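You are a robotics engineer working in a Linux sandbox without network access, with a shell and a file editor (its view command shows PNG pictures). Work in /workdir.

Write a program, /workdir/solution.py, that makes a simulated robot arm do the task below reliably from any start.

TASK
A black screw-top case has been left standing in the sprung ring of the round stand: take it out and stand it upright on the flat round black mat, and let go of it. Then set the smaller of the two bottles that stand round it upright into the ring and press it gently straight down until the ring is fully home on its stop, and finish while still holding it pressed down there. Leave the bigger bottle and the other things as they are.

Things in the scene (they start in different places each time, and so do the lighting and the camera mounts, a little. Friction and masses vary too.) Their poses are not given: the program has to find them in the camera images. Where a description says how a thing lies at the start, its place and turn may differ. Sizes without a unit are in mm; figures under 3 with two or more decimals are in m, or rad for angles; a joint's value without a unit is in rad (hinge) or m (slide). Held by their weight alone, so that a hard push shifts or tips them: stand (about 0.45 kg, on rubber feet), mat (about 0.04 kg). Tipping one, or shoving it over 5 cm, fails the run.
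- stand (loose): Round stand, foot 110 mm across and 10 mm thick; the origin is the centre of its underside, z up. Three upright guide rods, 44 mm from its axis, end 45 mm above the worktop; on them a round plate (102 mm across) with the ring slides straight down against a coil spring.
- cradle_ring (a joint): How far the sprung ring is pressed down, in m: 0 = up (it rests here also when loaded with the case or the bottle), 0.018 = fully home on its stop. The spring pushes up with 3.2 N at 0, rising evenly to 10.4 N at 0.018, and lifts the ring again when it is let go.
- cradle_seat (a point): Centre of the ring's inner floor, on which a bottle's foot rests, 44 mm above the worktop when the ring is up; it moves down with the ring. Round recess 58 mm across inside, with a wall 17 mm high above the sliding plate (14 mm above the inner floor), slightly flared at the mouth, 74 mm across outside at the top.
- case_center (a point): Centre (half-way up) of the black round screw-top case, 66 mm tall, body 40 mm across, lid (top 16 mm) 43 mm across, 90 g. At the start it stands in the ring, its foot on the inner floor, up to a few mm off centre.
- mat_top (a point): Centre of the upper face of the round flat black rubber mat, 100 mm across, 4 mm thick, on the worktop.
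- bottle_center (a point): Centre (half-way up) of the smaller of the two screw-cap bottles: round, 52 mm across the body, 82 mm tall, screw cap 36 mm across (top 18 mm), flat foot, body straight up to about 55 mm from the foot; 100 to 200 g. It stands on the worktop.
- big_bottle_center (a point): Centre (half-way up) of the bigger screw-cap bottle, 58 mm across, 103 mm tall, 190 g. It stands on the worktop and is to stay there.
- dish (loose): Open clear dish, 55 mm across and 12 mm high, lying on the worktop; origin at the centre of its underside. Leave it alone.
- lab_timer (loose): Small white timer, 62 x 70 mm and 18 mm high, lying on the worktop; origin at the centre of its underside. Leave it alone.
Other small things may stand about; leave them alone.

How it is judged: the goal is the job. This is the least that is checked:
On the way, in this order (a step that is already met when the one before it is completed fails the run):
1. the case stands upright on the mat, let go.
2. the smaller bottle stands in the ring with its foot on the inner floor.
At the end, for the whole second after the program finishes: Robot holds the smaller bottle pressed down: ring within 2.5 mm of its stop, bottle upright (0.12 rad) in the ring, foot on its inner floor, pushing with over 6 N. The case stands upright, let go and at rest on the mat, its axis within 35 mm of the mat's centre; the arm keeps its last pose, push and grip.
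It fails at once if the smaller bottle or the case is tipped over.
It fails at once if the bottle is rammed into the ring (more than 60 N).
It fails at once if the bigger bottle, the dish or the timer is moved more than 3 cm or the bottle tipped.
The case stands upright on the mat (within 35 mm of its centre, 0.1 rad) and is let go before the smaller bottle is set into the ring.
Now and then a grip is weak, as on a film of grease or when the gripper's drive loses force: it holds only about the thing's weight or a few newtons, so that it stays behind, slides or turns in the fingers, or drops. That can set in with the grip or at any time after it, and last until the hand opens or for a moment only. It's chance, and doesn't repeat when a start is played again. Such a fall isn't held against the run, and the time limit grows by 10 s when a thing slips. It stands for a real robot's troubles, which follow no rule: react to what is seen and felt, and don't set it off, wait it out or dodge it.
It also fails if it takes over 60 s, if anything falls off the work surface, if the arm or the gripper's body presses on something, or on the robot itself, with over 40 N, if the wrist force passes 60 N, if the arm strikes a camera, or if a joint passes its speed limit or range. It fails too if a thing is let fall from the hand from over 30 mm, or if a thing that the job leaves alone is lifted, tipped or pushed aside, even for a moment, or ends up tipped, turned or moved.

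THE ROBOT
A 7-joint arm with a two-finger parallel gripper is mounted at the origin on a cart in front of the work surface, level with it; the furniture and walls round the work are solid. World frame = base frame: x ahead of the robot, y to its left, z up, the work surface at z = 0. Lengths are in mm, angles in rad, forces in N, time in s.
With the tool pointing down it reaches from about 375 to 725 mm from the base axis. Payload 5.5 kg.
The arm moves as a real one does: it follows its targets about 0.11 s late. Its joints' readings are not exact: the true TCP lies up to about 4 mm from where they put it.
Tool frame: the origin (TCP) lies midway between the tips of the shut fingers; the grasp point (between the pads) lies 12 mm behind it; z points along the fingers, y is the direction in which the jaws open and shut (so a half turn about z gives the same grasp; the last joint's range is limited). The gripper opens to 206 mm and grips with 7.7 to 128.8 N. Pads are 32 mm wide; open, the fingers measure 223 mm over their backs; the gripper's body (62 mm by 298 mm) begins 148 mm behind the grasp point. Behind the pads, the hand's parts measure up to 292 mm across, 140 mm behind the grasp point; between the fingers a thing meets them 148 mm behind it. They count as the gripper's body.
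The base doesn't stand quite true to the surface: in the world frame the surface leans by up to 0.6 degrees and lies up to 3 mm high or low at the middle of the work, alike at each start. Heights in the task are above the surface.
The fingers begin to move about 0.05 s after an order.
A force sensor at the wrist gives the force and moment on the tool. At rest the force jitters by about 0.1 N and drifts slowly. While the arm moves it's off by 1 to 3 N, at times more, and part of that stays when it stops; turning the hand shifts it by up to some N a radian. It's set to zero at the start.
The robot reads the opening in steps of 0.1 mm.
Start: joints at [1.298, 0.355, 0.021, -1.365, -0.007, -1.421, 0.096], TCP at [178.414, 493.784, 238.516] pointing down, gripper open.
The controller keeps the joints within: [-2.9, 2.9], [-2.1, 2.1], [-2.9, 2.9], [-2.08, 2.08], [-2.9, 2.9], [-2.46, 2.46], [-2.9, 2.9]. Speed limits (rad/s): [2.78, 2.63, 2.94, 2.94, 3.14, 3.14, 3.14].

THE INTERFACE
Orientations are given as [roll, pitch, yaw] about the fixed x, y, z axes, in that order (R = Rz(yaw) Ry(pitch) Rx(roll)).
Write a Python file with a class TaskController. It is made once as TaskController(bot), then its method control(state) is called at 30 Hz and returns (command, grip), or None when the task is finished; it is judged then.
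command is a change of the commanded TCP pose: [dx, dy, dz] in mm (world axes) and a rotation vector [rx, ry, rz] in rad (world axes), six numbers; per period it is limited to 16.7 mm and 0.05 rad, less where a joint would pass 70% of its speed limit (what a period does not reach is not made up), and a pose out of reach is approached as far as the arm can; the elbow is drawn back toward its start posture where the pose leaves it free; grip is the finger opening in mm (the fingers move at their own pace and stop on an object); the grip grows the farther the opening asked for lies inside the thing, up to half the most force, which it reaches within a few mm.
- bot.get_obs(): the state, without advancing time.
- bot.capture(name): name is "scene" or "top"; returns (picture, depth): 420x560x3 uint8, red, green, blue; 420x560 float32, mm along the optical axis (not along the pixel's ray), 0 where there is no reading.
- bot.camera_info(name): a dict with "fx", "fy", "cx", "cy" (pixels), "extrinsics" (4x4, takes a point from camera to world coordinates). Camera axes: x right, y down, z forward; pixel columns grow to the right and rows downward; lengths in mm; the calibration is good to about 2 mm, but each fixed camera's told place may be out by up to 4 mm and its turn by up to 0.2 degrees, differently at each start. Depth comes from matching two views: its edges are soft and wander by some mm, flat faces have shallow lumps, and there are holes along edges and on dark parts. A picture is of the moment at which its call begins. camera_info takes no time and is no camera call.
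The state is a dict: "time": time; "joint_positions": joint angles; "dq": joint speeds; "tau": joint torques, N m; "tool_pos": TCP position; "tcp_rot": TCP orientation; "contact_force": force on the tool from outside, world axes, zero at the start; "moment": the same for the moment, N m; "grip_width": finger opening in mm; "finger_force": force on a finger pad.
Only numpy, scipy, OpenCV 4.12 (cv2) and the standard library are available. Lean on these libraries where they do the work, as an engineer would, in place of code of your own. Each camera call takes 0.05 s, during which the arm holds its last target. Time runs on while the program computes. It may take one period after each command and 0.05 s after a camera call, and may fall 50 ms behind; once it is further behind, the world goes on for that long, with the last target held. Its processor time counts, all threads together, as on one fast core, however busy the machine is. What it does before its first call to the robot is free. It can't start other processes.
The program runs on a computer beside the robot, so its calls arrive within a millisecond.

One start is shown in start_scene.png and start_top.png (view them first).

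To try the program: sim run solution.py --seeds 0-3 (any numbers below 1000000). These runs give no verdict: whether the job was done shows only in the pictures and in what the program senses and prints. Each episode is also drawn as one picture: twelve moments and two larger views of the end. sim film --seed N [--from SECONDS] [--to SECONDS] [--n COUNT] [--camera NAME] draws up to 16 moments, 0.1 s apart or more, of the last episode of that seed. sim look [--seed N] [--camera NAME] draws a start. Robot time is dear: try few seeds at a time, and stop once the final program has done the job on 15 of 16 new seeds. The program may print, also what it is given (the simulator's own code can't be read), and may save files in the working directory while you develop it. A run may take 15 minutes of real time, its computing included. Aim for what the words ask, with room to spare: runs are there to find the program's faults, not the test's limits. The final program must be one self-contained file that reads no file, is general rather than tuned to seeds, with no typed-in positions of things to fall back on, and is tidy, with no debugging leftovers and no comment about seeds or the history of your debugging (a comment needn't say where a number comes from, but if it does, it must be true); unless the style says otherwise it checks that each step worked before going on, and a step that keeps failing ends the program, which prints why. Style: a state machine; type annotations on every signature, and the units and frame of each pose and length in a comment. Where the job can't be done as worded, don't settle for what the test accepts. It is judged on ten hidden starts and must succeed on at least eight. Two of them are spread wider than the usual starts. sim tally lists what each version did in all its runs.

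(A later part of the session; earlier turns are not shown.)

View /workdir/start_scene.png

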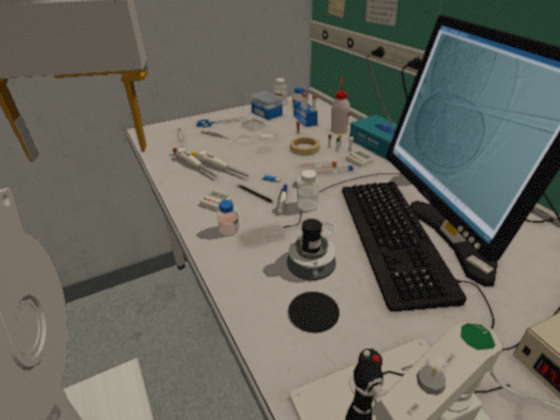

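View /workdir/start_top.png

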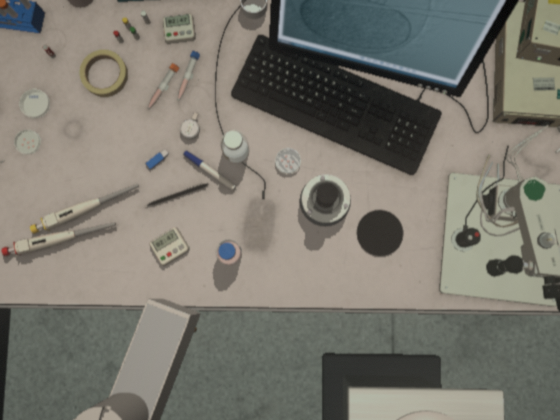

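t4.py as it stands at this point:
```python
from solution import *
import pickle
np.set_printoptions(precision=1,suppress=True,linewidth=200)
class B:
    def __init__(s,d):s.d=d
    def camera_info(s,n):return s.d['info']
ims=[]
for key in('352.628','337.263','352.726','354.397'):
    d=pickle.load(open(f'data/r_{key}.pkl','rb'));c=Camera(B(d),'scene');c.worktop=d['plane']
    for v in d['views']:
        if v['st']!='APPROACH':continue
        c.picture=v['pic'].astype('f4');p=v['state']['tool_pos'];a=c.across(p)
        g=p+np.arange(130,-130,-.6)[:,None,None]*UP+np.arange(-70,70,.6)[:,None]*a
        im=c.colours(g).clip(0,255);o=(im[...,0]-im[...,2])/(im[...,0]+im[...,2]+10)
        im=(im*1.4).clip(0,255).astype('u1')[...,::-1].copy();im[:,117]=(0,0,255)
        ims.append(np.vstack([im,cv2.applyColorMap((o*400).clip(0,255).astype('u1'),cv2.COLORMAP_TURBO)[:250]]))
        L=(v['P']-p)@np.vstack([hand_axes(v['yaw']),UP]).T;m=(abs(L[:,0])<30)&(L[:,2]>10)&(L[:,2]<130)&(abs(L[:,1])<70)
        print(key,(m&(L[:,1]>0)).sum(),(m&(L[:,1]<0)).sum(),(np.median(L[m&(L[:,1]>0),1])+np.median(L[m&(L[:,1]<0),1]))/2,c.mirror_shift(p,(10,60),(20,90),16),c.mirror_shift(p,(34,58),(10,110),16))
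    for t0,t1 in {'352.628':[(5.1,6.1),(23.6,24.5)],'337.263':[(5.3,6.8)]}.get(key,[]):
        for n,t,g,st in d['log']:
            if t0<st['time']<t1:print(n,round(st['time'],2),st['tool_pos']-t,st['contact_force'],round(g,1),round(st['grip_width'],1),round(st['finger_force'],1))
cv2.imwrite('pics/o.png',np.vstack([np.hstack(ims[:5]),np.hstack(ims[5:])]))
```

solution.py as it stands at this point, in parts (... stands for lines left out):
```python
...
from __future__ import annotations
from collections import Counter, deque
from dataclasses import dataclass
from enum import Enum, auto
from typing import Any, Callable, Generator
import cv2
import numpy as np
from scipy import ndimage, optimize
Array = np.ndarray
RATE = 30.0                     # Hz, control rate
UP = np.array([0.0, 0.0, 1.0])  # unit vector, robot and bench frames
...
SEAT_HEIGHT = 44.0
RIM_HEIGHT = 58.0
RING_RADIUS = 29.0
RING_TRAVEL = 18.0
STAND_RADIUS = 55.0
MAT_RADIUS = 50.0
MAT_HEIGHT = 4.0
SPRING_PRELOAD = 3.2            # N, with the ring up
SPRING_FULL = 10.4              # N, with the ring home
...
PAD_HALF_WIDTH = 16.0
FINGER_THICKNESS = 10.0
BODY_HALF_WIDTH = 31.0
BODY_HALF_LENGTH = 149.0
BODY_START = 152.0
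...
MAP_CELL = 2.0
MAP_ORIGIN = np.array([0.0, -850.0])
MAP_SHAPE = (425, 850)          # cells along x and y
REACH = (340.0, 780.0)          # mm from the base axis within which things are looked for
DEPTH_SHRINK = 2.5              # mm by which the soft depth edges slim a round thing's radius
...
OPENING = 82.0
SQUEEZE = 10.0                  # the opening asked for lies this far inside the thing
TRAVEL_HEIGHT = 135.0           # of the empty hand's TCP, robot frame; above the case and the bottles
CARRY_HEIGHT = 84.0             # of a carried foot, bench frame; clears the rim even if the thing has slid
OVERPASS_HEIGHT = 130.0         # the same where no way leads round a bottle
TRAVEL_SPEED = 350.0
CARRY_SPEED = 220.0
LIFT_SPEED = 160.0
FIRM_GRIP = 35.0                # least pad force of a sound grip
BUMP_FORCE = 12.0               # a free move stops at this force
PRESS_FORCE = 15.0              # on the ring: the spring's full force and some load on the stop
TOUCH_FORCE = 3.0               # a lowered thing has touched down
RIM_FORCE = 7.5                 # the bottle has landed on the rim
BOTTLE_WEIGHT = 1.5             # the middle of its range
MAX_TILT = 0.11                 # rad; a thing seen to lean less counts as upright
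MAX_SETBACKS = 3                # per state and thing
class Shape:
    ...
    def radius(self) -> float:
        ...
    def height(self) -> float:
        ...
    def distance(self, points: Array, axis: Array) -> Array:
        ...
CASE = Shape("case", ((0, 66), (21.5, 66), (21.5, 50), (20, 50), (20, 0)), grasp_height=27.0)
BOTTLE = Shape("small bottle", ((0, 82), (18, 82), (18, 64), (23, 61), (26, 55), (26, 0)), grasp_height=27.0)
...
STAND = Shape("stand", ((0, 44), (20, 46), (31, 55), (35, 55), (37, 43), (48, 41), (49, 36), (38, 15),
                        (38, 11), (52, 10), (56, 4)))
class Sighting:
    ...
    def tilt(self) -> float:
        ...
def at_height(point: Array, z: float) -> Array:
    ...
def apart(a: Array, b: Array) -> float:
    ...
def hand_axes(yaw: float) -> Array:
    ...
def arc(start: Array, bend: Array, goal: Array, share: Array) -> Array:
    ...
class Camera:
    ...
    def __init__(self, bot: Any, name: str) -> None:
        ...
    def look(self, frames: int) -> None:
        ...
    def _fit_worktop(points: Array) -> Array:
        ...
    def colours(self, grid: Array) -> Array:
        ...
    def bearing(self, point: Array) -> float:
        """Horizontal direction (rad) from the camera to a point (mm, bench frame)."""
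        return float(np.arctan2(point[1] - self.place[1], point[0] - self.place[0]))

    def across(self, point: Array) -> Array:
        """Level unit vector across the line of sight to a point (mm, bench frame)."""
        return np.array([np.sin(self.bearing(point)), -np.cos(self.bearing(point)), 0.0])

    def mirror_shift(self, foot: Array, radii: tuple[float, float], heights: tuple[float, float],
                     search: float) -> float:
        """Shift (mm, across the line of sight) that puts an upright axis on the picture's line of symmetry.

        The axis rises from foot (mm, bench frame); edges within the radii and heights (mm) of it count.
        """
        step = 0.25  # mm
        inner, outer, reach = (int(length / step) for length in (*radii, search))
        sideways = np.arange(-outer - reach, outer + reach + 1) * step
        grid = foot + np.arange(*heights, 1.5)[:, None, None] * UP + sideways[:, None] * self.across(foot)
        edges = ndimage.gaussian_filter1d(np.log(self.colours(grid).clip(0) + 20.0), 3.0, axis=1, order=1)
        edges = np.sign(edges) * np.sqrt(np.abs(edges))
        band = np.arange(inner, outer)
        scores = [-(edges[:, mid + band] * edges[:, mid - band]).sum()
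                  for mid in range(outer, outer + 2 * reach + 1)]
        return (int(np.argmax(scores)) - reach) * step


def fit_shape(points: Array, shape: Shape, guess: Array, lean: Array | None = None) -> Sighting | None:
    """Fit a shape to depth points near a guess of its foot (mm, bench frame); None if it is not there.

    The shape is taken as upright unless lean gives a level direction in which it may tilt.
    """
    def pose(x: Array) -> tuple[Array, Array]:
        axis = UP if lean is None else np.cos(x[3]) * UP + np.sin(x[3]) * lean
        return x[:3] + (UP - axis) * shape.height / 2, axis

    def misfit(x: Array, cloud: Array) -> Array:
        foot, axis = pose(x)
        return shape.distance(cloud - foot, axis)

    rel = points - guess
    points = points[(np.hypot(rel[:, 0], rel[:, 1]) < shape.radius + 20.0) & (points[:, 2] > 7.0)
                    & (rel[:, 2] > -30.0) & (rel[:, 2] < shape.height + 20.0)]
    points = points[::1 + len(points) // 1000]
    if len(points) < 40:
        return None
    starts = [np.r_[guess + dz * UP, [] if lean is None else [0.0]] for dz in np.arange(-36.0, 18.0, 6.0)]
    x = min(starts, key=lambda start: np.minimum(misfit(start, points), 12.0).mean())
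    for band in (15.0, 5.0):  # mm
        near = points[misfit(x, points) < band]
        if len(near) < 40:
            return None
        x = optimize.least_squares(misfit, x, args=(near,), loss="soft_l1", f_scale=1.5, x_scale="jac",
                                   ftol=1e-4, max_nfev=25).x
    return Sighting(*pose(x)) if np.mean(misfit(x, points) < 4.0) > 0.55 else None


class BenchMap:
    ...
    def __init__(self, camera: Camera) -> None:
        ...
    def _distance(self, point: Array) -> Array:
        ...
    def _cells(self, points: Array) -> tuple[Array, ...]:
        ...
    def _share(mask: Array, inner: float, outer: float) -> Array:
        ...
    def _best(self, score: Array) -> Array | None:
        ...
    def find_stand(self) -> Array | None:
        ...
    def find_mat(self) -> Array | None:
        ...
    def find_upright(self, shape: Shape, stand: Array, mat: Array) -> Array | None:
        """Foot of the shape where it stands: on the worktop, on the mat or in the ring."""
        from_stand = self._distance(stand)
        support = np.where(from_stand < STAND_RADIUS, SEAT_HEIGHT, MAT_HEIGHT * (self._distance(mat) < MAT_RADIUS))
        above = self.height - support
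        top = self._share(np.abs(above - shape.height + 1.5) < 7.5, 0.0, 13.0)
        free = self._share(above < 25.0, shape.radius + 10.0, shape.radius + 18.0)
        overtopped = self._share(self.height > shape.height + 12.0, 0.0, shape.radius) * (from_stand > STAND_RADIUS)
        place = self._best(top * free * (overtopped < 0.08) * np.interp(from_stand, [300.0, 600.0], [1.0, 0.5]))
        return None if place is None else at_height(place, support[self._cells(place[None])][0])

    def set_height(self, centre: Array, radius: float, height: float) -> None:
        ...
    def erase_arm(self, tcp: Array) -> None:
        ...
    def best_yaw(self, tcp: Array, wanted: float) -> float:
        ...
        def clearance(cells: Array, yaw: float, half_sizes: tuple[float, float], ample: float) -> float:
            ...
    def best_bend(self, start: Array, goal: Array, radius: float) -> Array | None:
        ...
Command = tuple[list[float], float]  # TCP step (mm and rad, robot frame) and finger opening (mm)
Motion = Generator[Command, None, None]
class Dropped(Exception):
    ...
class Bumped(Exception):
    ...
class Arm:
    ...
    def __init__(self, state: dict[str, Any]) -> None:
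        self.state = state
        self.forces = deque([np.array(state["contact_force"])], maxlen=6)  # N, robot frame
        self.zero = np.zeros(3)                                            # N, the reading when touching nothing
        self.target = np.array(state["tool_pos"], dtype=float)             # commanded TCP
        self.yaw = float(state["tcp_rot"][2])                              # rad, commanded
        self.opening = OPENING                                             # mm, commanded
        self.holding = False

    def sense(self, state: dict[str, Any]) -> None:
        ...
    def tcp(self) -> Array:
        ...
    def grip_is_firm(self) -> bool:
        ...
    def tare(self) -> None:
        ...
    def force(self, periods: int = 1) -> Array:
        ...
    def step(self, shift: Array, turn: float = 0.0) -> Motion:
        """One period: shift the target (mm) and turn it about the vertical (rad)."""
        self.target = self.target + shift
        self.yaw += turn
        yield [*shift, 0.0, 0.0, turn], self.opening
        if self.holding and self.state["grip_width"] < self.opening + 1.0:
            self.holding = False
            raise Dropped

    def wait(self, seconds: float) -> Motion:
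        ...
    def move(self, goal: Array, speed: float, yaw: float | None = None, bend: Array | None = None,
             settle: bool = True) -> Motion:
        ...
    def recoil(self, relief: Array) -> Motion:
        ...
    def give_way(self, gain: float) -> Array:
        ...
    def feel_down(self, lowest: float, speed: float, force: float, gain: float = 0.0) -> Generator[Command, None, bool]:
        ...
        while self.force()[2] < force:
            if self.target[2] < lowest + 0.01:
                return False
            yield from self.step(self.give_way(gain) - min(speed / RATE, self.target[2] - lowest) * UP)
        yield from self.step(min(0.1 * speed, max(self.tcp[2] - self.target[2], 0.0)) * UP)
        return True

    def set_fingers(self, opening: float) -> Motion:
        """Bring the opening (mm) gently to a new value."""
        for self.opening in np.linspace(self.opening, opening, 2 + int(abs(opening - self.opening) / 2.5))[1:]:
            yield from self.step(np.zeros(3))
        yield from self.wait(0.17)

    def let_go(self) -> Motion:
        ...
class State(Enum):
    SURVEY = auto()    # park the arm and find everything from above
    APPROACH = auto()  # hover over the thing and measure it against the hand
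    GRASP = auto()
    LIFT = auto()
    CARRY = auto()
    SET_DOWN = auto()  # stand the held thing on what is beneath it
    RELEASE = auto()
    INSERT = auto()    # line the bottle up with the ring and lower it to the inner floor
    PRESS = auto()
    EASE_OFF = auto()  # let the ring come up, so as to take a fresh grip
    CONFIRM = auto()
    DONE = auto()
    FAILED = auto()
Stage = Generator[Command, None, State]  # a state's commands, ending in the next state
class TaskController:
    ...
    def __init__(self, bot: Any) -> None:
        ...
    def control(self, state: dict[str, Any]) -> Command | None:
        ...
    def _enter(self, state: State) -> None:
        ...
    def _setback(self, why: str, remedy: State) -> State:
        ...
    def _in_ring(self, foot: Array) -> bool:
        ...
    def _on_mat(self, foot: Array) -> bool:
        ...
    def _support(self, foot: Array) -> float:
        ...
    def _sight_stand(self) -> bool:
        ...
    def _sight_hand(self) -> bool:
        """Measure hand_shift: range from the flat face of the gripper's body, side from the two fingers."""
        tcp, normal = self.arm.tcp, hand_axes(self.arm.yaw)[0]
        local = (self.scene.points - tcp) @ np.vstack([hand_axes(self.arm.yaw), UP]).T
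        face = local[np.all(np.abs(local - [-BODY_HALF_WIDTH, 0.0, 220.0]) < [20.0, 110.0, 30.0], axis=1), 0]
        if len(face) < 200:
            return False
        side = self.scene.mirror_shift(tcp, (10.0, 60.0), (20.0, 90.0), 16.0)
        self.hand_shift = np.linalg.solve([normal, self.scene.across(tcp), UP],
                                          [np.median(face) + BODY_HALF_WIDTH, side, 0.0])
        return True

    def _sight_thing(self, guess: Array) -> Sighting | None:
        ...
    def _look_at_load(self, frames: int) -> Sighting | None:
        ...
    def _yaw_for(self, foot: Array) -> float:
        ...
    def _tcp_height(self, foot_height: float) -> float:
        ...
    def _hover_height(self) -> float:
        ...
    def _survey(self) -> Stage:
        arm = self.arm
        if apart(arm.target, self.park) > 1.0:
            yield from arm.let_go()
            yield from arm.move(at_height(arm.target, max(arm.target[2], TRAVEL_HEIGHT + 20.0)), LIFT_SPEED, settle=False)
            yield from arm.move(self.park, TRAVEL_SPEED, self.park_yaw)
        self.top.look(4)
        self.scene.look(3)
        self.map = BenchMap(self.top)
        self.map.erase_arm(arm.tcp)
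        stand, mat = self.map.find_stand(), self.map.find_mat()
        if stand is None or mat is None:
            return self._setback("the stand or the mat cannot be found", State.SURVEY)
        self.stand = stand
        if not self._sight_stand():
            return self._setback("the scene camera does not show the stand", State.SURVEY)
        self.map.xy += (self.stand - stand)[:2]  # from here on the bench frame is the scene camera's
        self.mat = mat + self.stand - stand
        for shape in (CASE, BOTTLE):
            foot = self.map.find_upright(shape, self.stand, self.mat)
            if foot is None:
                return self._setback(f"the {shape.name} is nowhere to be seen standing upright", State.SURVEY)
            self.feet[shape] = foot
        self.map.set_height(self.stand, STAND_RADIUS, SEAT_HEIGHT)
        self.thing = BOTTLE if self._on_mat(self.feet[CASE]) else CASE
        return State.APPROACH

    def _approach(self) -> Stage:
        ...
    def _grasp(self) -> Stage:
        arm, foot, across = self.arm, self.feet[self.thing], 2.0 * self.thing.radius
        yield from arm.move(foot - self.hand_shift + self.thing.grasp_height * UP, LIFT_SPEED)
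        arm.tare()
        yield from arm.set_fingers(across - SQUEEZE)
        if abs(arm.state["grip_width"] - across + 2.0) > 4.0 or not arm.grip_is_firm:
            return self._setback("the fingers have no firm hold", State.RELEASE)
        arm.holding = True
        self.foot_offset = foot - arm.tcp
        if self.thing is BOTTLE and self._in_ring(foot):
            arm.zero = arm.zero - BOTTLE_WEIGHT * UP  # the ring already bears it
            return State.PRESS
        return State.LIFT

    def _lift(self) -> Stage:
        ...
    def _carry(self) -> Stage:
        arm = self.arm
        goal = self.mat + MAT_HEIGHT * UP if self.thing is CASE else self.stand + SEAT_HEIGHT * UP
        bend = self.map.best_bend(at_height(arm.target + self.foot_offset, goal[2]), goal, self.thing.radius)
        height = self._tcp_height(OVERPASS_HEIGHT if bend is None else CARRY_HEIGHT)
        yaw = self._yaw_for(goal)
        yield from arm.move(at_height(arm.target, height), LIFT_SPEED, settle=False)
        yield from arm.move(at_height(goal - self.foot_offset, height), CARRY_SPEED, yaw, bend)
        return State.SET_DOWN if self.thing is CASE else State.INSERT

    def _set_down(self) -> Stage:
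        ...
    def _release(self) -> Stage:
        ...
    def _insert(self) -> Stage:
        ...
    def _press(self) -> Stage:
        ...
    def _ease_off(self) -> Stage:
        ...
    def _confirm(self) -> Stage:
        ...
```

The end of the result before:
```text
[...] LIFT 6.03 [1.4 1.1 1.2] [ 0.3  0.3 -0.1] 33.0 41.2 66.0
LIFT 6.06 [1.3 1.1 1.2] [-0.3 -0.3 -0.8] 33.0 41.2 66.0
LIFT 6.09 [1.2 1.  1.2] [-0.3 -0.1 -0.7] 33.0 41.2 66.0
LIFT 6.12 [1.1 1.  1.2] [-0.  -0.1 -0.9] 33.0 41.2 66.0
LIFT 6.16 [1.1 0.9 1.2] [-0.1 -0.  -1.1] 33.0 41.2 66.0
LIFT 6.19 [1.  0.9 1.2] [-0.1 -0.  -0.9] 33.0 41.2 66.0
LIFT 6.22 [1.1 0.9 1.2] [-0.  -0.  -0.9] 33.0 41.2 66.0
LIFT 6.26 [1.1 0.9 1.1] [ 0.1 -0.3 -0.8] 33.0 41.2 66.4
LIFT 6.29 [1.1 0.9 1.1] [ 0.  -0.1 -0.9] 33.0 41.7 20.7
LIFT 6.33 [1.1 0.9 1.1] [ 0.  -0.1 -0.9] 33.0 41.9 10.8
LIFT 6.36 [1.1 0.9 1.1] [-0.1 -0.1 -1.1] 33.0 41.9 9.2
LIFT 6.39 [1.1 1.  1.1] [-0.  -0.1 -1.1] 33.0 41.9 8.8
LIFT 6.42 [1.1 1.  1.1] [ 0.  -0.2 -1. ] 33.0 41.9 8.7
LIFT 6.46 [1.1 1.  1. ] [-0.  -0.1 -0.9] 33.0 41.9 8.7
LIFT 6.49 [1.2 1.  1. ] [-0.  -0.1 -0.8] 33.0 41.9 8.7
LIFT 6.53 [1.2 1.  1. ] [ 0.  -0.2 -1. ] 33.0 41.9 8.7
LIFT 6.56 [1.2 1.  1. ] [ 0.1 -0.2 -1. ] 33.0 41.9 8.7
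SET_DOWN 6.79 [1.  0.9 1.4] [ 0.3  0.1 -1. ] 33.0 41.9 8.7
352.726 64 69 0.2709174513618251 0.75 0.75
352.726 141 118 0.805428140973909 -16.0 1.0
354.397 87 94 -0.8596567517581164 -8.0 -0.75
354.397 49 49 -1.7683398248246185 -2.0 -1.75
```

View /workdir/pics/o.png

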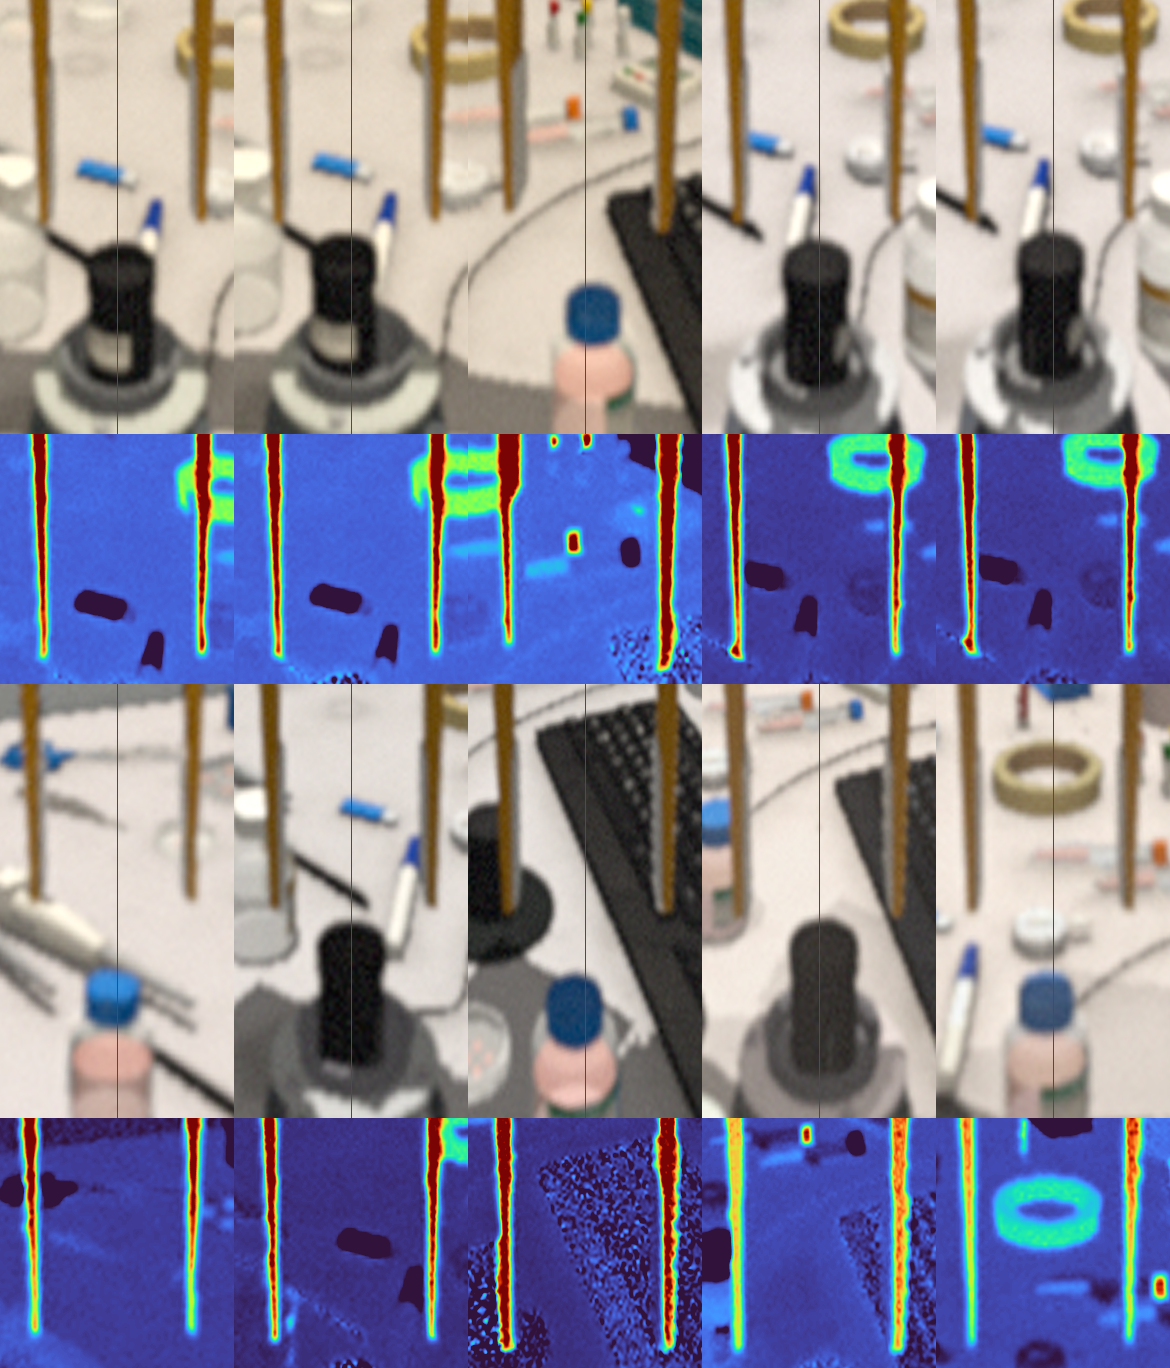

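```bash
cd /workdir; python3 - <<'E'
s=open('solution.py').read()
def rep(a,b):
    global s
    assert s.count(a)==1,a
    s=s.replace(a,b)
a=s.index('    def mirror_shift');b=s.index('def fit_shape')
s=s[:a]+'''    def mirror_shift(self, foot: Array, radii: tuple[float, float], heights: tuple[float, float],
                     search: float, fingers: bool = False) -> float:
        """Shift (mm, across the line of sight) that puts an upright axis on the picture's line of symmetry.

        The axis rises from foot (mm, bench frame).  What counts, within the radii and heights (mm) of it,
        are the edges, or else the orange of the fingers.
        """
        step = 0.25  # mm
        inner, outer, reach = (int(length / step) for length in (*radii, search))
        sideways = np.arange(-outer - reach, outer + reach + 1) * step
        grid = foot + np.arange(*heights, 1.5)[:, None, None] * UP + sideways[:, None] * self.across(foot)
        patch = np.log(self.colours(grid).clip(0) + 20.0)
        if fingers:
            cue = np.median(patch[..., 0] - patch[..., 2], axis=0, keepdims=True)
            cue = mirrored = (cue - np.median(cue)).clip(0)
        else:
            edges = ndimage.gaussian_filter1d(patch, 3.0, axis=1, order=1)
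            cue = np.sign(edges) * np.sqrt(np.abs(edges))
            mirrored = -cue
        band = np.arange(inner, outer)
        scores = [(cue[:, mid + band] * mirrored[:, mid - band]).clip(0).sum()
                  for mid in range(outer, outer + 2 * reach + 1)]
        return (int(np.argmax(scores)) - reach) * step


'''+s[b:]
rep("(10.0, 60.0), (20.0, 90.0), 16.0)","(10.0, 60.0), (25.0, 100.0), 16.0, fingers=True)")
rep('''        free = self._share(above < 25.0, shape.radius + 10.0, shape.radius + 18.0)
''','''        bare = above < np.where(from_stand < STAND_RADIUS + 8.0, 25.0, 12.0)
        free = self._share(bare, shape.radius + 12.0, shape.radius + 22.0)
''')
rep('''        self.holding = False
        yield from self.set_fingers(OPENING)
''','''        """Open the fingers, slowly for as long as the thing still clings to a pad."""
        self.holding = False
        while self.opening < OPENING:
            clinging = 0.2 < self.state["finger_force"] < 5.0
            self.opening = min(self.opening + (0.4 if clinging else 2.5), OPENING)
            yield from self.step(np.zeros(3))
''')
rep('''    def set_fingers(self, opening: float) -> Motion:
        """Bring the opening (mm) gently to a new value."""''','''    def close(self, opening: float) -> Motion:
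        """Close the fingers gently to an opening in mm."""''')
rep("arm.set_fingers(","arm.close(")
rep('''LIFT_SPEED, settle=False)
        yield from arm.move(at_height(goal''','''LIFT_SPEED, settle=False)
        if not arm.grip_is_firm and apart(arm.target + self.foot_offset, goal) > RING_RADIUS:
            return self._setback("the grip has weakened", State.SET_DOWN)
        yield from arm.move(at_height(goal''')
open('solution.py','w').write(s)
s=open('t4.py').read()
s=s.replace("(34,58),(10,110),16)","(10,60),(25,100),16,True)").replace("for t0,t1 in {","for t0,t1 in [] and {")
open('t4.py','w').write(s)
E
python3 t4.py; python3 t3.py | cut -c1-170
cat >> devtail.py <<'E'
_Dev=TaskController
class TaskController(_Dev):
    def __init__(s,bot):
        super().__init__(bot);s.inj=dict(INJ.get(s.key,{}));print('inject',s.inj);s.openuntil=-1
    def _sight_stand(s):
        r=super()._sight_stand()
        if s.state is State.INSERT and 'off' in s.inj:s.stand=s.stand+np.cross(UP,s.scene.across(s.stand))*s.inj.pop('off')
        return r
    def control(s,st):
        d=s.inj.get('drop')
        if d and s.state is State.CARRY and s.thing.name==d[0] and d[1]<apart(s.arm.tcp,s.stand)<d[2]:
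            s.inj.pop('drop');s.openuntil=st['time']+.25;print('INJECT DROP',st['time'])
        r=super().control(st)
        if r and st['time']<s.openuntil:r=(r[0],2*s.thing.radius+1)
        return r
E
cat > mk.sh <<'E'
(cat solution.py; echo "WIGGLE=$1"; echo "INJ=${2:-dict()}"; cat devtail.py) > dev.py
E
sh mk.sh False "{'350.391':dict(off=6,drop=('small bottle',100,150)),'352.628':dict(off=-10,drop=('case',110,160))}"; sim run dev.py --seeds 0-1
```

```text
352.628 54 63 2.8208806578897274 3.0 3.0
352.628 43 67 3.0955960153368487 3.0 3.0
352.628 66 145 2.506660751723004 1.25 0.75
337.263 57 54 -1.0053678395718997 -1.75 -1.75
337.263 70 49 -1.9793925317827963 -2.0 -2.0
337.263 14 26 -2.522256583789286 -2.75 -2.75
352.726 64 69 0.2709174513618251 0.75 0.75
352.726 141 118 0.805428140973909 1.0 1.0
354.397 87 94 -0.8596567517581164 -8.0 -0.5
354.397 49 49 -1.7683398248246185 -2.0 -1.75
[0.96 0.23] [ 532. -158.][0.95 0.34] [624. 280.][0.97 0.16] [ 714.1 -269.1][0.93 0.41] [ 730.1 -169.1]State.APPROACH 0.59 [510.1 244.9   0. ] [618.1 316.9   0. ] [array([
    [-4.3 -1.6] [-7.5 -1.6] [ 2.9 -0.5 -0.7] [np.float64(0.0), np.float64(0.0), np.float64(0.0)]
[0.96 0.26] [ 530. -158.][0.95 0.34] [428.  52.][0.99 0.24] [654.6 240. ][0.88 0.33] [ 734.6 -172. ]State.APPROACH 0.43 [518.6 324.    0. ] [464.6  66.    0. ] [array([51
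    [-1.4  5.8] [-2.1  7.8] [3.4 0.8 0. ] [np.float64(0.0), np.float64(0.0), np.float64(-0.2)]
[0.96 0.25] [ 532. -158.][0.95 0.34] [432. 152.][0.98 0.17] [488.3 560.9][0.92 0.35] [ 734.3 -171.1]State.APPROACH 0.43 [518.3 282.9   0. ] [442.3 116.9   0. ] [array([52
    [ 1.4 -5. ] [-0.8 -5.1] [-2.1 -0.4 -1.6] [np.float64(0.0), np.float64(0.0), np.float64(0.0)]
[0.97 0.24] [ 532. -170.][0.95 0.34] [614. 308.][0.96 0.12] [ 453.7 -273.6][0.88 0.33] [ 741.7 -171.6]State.APPROACH 0.46 [483.7 292.4   0. ] [615.7 272.4   0. ] [array([
    [ 3.1 -1.1] [ 0.7 -1.8] [-9.3 -2.1 -0.7] [np.float64(0.0), np.float64(0.0), np.float64(0.0)]
[0.96 0.24] [ 490. -300.][0.95 0.34] [508. 344.][0.97 0.20] [623.6 345.3][0.82 0.49] [ 725.6 -170.7]State.APPROACH 0.63 [567.6 171.3   0. ] [503.6 303.3   0. ] [array([56
    [-0.4 12.2] [-1.6  2. ] [ 2.8 -1.3 -1.5] [np.float64(0.0), np.float64(0.0), np.float64(0.0)]
[0.97 0.25] [ 528. -162.][0.95 0.34] [508. 118.][0.98 0.13] [395.2 368.8][0.92 0.39] [ 731.2 -173.2]State.APPROACH 0.45 [455.2 214.8   0. ] [507.2  78.8   0. ] [array([45
    [2.1 2.9] [1.4 1.2] [-2.2 -2.3 -1. ] [np.float64(0.0), np.float64(0.0), np.float64(0.0)]
seed 0: ran (29.48 s, 1.9 s of it while the program computed)
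  peaks (forces smoothed over 0.04 s; joint_speed as a share of its limit): {'wrist_N': 12.31, 'joint_speed': 0.32}
  printed:
    key 350.391
    inject {'off': 6, 'drop': ('small bottle', 100, 150)}
    0.0 ->APPROACH [178.2 493.4 238.1] err [0. 0. 0.] yaw 1.22 F [0. 0. 0.] w 205.5 ff 0
        [510.2 245.    0. ] [618.2 317.    0. ] [array([512.2, 243. ,  44. ]), array([412.2,  49. ,   0. ])]
         tilt 0.009  seen-guess [ 1.5  0.3 -0. ] z 44.0
    3.7 ->GRASP [512.3 243.4 134.9] err [ 0.1  0.4 -0.1] yaw 1.06 F [ 0.1 -0.  -0.2] w 82.0 ff 0
        shift [ 1.4 -1.6  0. ]
    5.7 ->LIFT [512.4 245.2  71.3] err [0.1 0.4 0.3] yaw 1.06 F [ 0.   0.1 -0.8] w 41.3 ff 64
         tilt -0.007  seen-guess [-0.2  0.5  2.3] z 59.0
    6.9 ->CARRY [513.7 245.9  83.9] err [1.3 1.1 0.9] yaw 1.06 F [ 0.2  0.1 -1. ] w 41.3 ff 64
    8.8 ->SET_DOWN [617.4 318.6 108.8] err [ 0.2  0.2 -0.2] yaw 0.99 F [ 0.5  0.1 -0.8] w 41.3 ff 64
         tilt 0.002  seen-guess [-0.4 -1.  -0.9] z 82.4
         tilt -0.01  seen-guess [ 0.5  1.7 -0.6] z 21.3
    11.7 ->RELEASE [617.5 318.8  30. ] err [0.3 0.4 0.5] yaw 0.99 F [-0.9  0.2  7.2] w 41.3 ff 64
         tilt 0.016  seen-guess [-0.3  1.2 -1.3] z 2.7
    13.3 ->APPROACH [618.9 319.9 134. ] err [ 1.7  1.5 -1. ] yaw 0.99 F [0.2 0.3 2.2] w 82.0 ff 0
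         tilt 0.017  seen-guess [ 2.6 -0.6 -0.8] z -0.8
    15.7 ->GRASP [411.5  50.4 135.6] err [ 0.7 -0.1  0.6] yaw 1.04 F [0.1 0.1 0.8] w 82.0 ff 0
        shift [ 1.6 -1.7  0. ]
    18.1 ->LIFT [412.7  49.2  27.1] err [-0.5 -0.9  0.1] yaw 1.04 F [-0.1  0.1 -1.9] w 50.0 ff 64
         tilt -0.011  seen-guess [ 0.   0.8 -1.1] z 11.8
    19.3 ->CARRY [414.   50.7  39.9] err [0.7 0.6 0.9] yaw 1.04 F [ 0.  -0.1 -1.8] w 50.0 ff 64
    INJECT DROP 21.1583
    21.6 s, CARRY (small bottle): it has slipped out of the fingers; going to SURVEY
    21.6 ->SURVEY [481.8 208.1 112.7] err [ -7.8 -10.3   0.5] yaw 1.06 F [-0.2  1.  -0.4] w 42.7 ff 0
    25.5 s, SURVEY (small bottle): the small bottle is nowhere to be seen standing upright; going to SURVEY
    25.5 ->SURVEY [179.3 493.5 238.6] err [1.  0.1 0.5] yaw 1.22 F [-0.3  0.2 -0.3] w 82.0 ff 0
        [511.5 247.    0. ] [621.5 317.    0. ] [array([621.5, 317. ,   4. ]), array([414.8,  48.3,   0. ])]
    25.5 s, SURVEY (small bottle): the small bottle is nowhere to be seen standing upright; going to SURVEY
    25.5 ->SURVEY [179.3 493.5 238.6] err [1.  0.1 0.5] yaw 1.22 F [-0.3  0.2 -0.3] w 82.0 ff 0
        [511.2 246.8   0. ] [621.2 316.8   0. ] [array([623.2, 316.8,   4. ]), array([414.8,  48.3,   0. ])]
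    25.5 s, SURVEY (small bottle): the small bottle is nowhere to be seen standing upright; going to SURVEY
    25.5 ->SURVEY [179.3 493.5 238.6] err [1.  0.1 0.5] yaw 1.22 F [-0.3  0.2 -0.3] w 82.0 ff 0
        [511.4 247.1   0. ] [623.4 317.1   0. ] [array([623.4, 317.1,   4. ]), array([414.8,  48.3,   0. ])]
    25.5 s, SURVEY (small bottle): the small bottle is nowhere to be seen standing upright; this keeps failing, so the job is given up
    25.5 ->FAILED [179.3 493.5 238.6] err [1.  0.1 0.5] yaw 1.22 F [-0.3  0.2 -0.3] w 82.0 ff 0
        [511.5 247.1   0. ] [623.5 317.1   0. ] [array([625.5, 319.1,   4. ]), array([414.8,  48.3,   0. ])]
seed 1: ran (24.12 s, 1.3 s of it while the program computed)
  peaks (forces smoothed over 0.04 s; joint_speed as a share of its limit): {'wrist_N': 3.12, 'joint_speed': 0.22}
  printed:
    key 352.628
    inject {'off': -10, 'drop': ('case', 110, 160)}
    0.0 ->APPROACH [178.2 493.4 238.1] err [0. 0. 0.] yaw 1.22 F [0. 0. 0.] w 205.5 ff 0
        [518.6 323.9   0. ] [464.6  65.9   0. ] [array([516.6, 325.9,  44. ]), array([630.6, 247.9,   0. ])]
         tilt 0.03  seen-guess [ 1.2 -6.5 -0.6] z 43.4
    3.6 ->GRASP [516.7 326.3 134.6] err [ 0.1  0.4 -0.4] yaw 1.12 F [ 0.   0.  -0.2] w 82.0 ff 0
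        shift [4.1 1.6 0. ]
    5.9 ->LIFT [513.7 318.2  71.1] err [0.  0.4 0.1] yaw 1.12 F [-0.1  0.2 -1. ] w 41.5 ff 36
         tilt 0.002  seen-guess [0.  0.1 0.5] z 57.4
    7.1 s, LIFT (case): it does not come up with the hand; going to SET_DOWN
    7.1 ->SET_DOWN [514.8 318.9  84.1] err [1.1 1.1 1.1] yaw 1.12 F [ 0.2  0.2 -1.1] w 41.6 ff 29
         tilt -0.004  seen-guess [0.  0.1 0.9] z 58.3
    8.9 ->RELEASE [513.9 318.3  68.5] err [0.2 0.4 0.3] yaw 1.12 F [-1.   0.2  3.1] w 41.6 ff 29
         tilt 0.018  seen-guess [-1.  -0.1 -0.1] z 43.9
    10.2 ->APPROACH [515.1 319.2 133.7] err [ 1.5  1.3 -1.3] yaw 1.12 F [0.2 0.1 3.5] w 82.0 ff 0
         tilt 0.029  seen-guess [-1.2 -0.3 -0.5] z 43.5
    11.2 ->GRASP [515.1 319.1 135.5] err [0.2 0.3 0.5] yaw 1.11 F [ 0.  -0.   0.9] w 82.0 ff 0
        shift [3.7 1.2 0. ]
    13.1 ->LIFT [514.3 319.2  71.4] err [0.2 0.4 0.4] yaw 1.11 F [ 0.  -0.2 -0.7] w 41.3 ff 64
         tilt -0.035  seen-guess [0.2 0.2 0.8] z 57.9
    14.3 ->CARRY [514.3 320.7  84.4] err [0.2 1.9 1.4] yaw 1.11 F [ 0.  -0.2 -0.9] w 41.3 ff 64
    INJECT DROP 16.0667
    16.5 s, CARRY (case): it has slipped out of the fingers; going to SURVEY
    16.5 ->SURVEY [452.6 128.8 111.1] err [-0.6 15.2  0.6] yaw 1.00 F [-0.8 -0.5 -0.9] w 33.7 ff 0
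    20.7 s, SURVEY (case): the case is nowhere to be seen standing upright; going to SURVEY
    20.7 ->SURVEY [179.3 493.5 238.7] err [1.  0.1 0.6] yaw 1.22 F [ 0.1 -0.3  0.2] w 82.0 ff 0
        [518.7 323.9   0. ] [466.7  65.9   0. ] [array([517.8, 320. ,  44. ]), array([630.6, 247.9,   0. ])]
    20.7 s, SURVEY (case): the case is nowhere to be seen standing upright; going to SURVEY
    20.7 ->SURVEY [179.3 493.5 238.7] err [1.  0.1 0.6] yaw 1.22 F [ 0.1 -0.3  0.2] w 82.0 ff 0
        [518.6 324.    0. ] [466.6  68.    0. ] [array([517.8, 320. ,  44. ]), array([630.6, 247.9,   0. ])]
    20.7 s, SURVEY (case): the case is nowhere to be seen standing upright; going to SURVEY
    20.7 ->SURVEY [179.3 493.5 238.7] err [1.  0.1 0.6] yaw 1.22 F [ 0.1 -0.3  0.2] w 82.0 ff 0
        [518.6 324.3   0. ] [466.6  68.3   0. ] [array([517.8, 320. ,  44. ]), array([630.6, 247.9,   0. ])]
    20.7 s, SURVEY (case): the case is nowhere to be seen standing upright; this keeps failing, so the job is given up
    20.7 ->FAILED [179.3 493.5 238.7] err [1.  0.1 0.6] yaw 1.22 F [ 0.1 -0.3  0.2] w 82.0 ff 0
        [518.5 323.9   0. ] [468.5  65.9   0. ] [array([517.8, 320. ,  44. ]), array([630.6, 247.9,   0. ])]
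seed 0 drawn, picture: /workdir/pics/film_13_0.png
seed 1 drawn, picture: /workdir/pics/film_13_1.png
2 run
```

```bash
cd /workdir; sim film --seed 0 --from 21.1 --to 22.6 --n 12; sim film --seed 1 --from 16 --to 17.5 --n 12
```

View /workdir/pics/film_13_0.png

View /workdir/pics/film_13_1.png

```text
picture: /workdir/pics/part_0_0.png
picture: /workdir/pics/part_1_1.png
```

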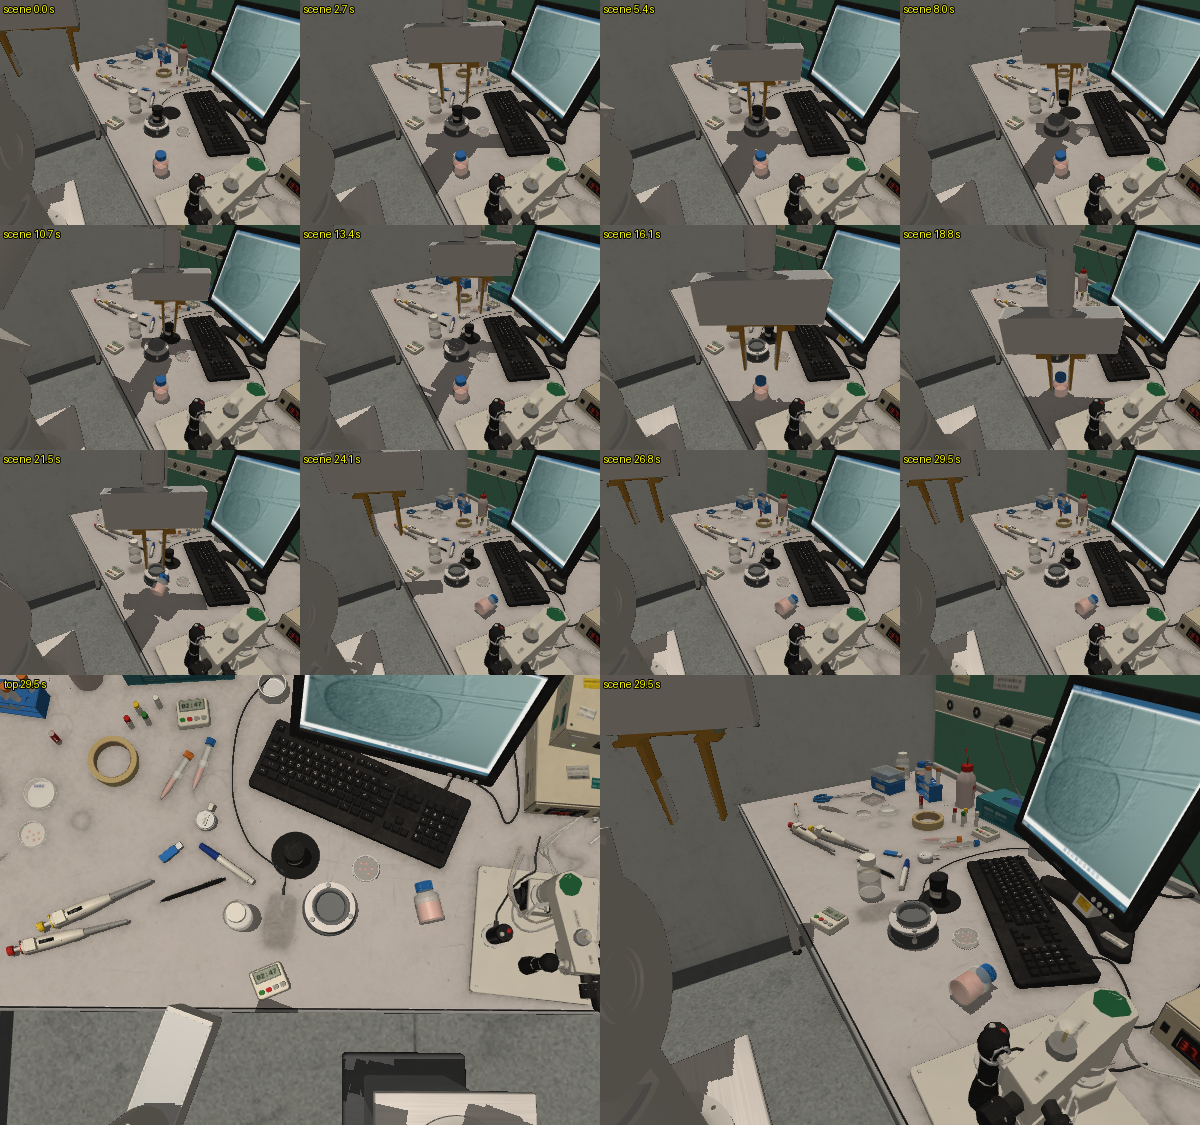

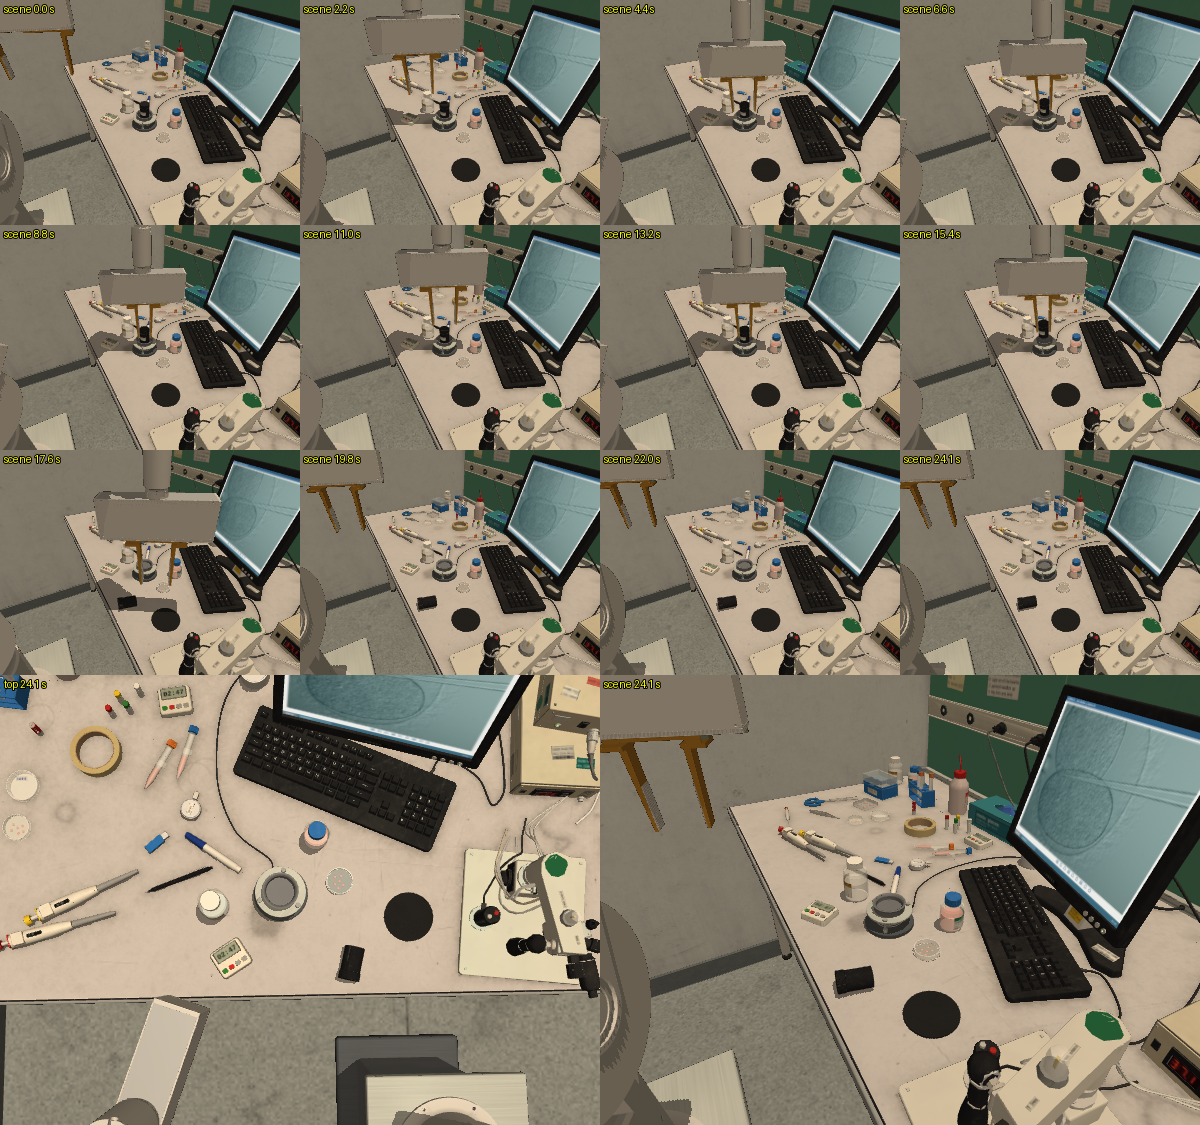

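View /workdir/pics/part_1_1.png

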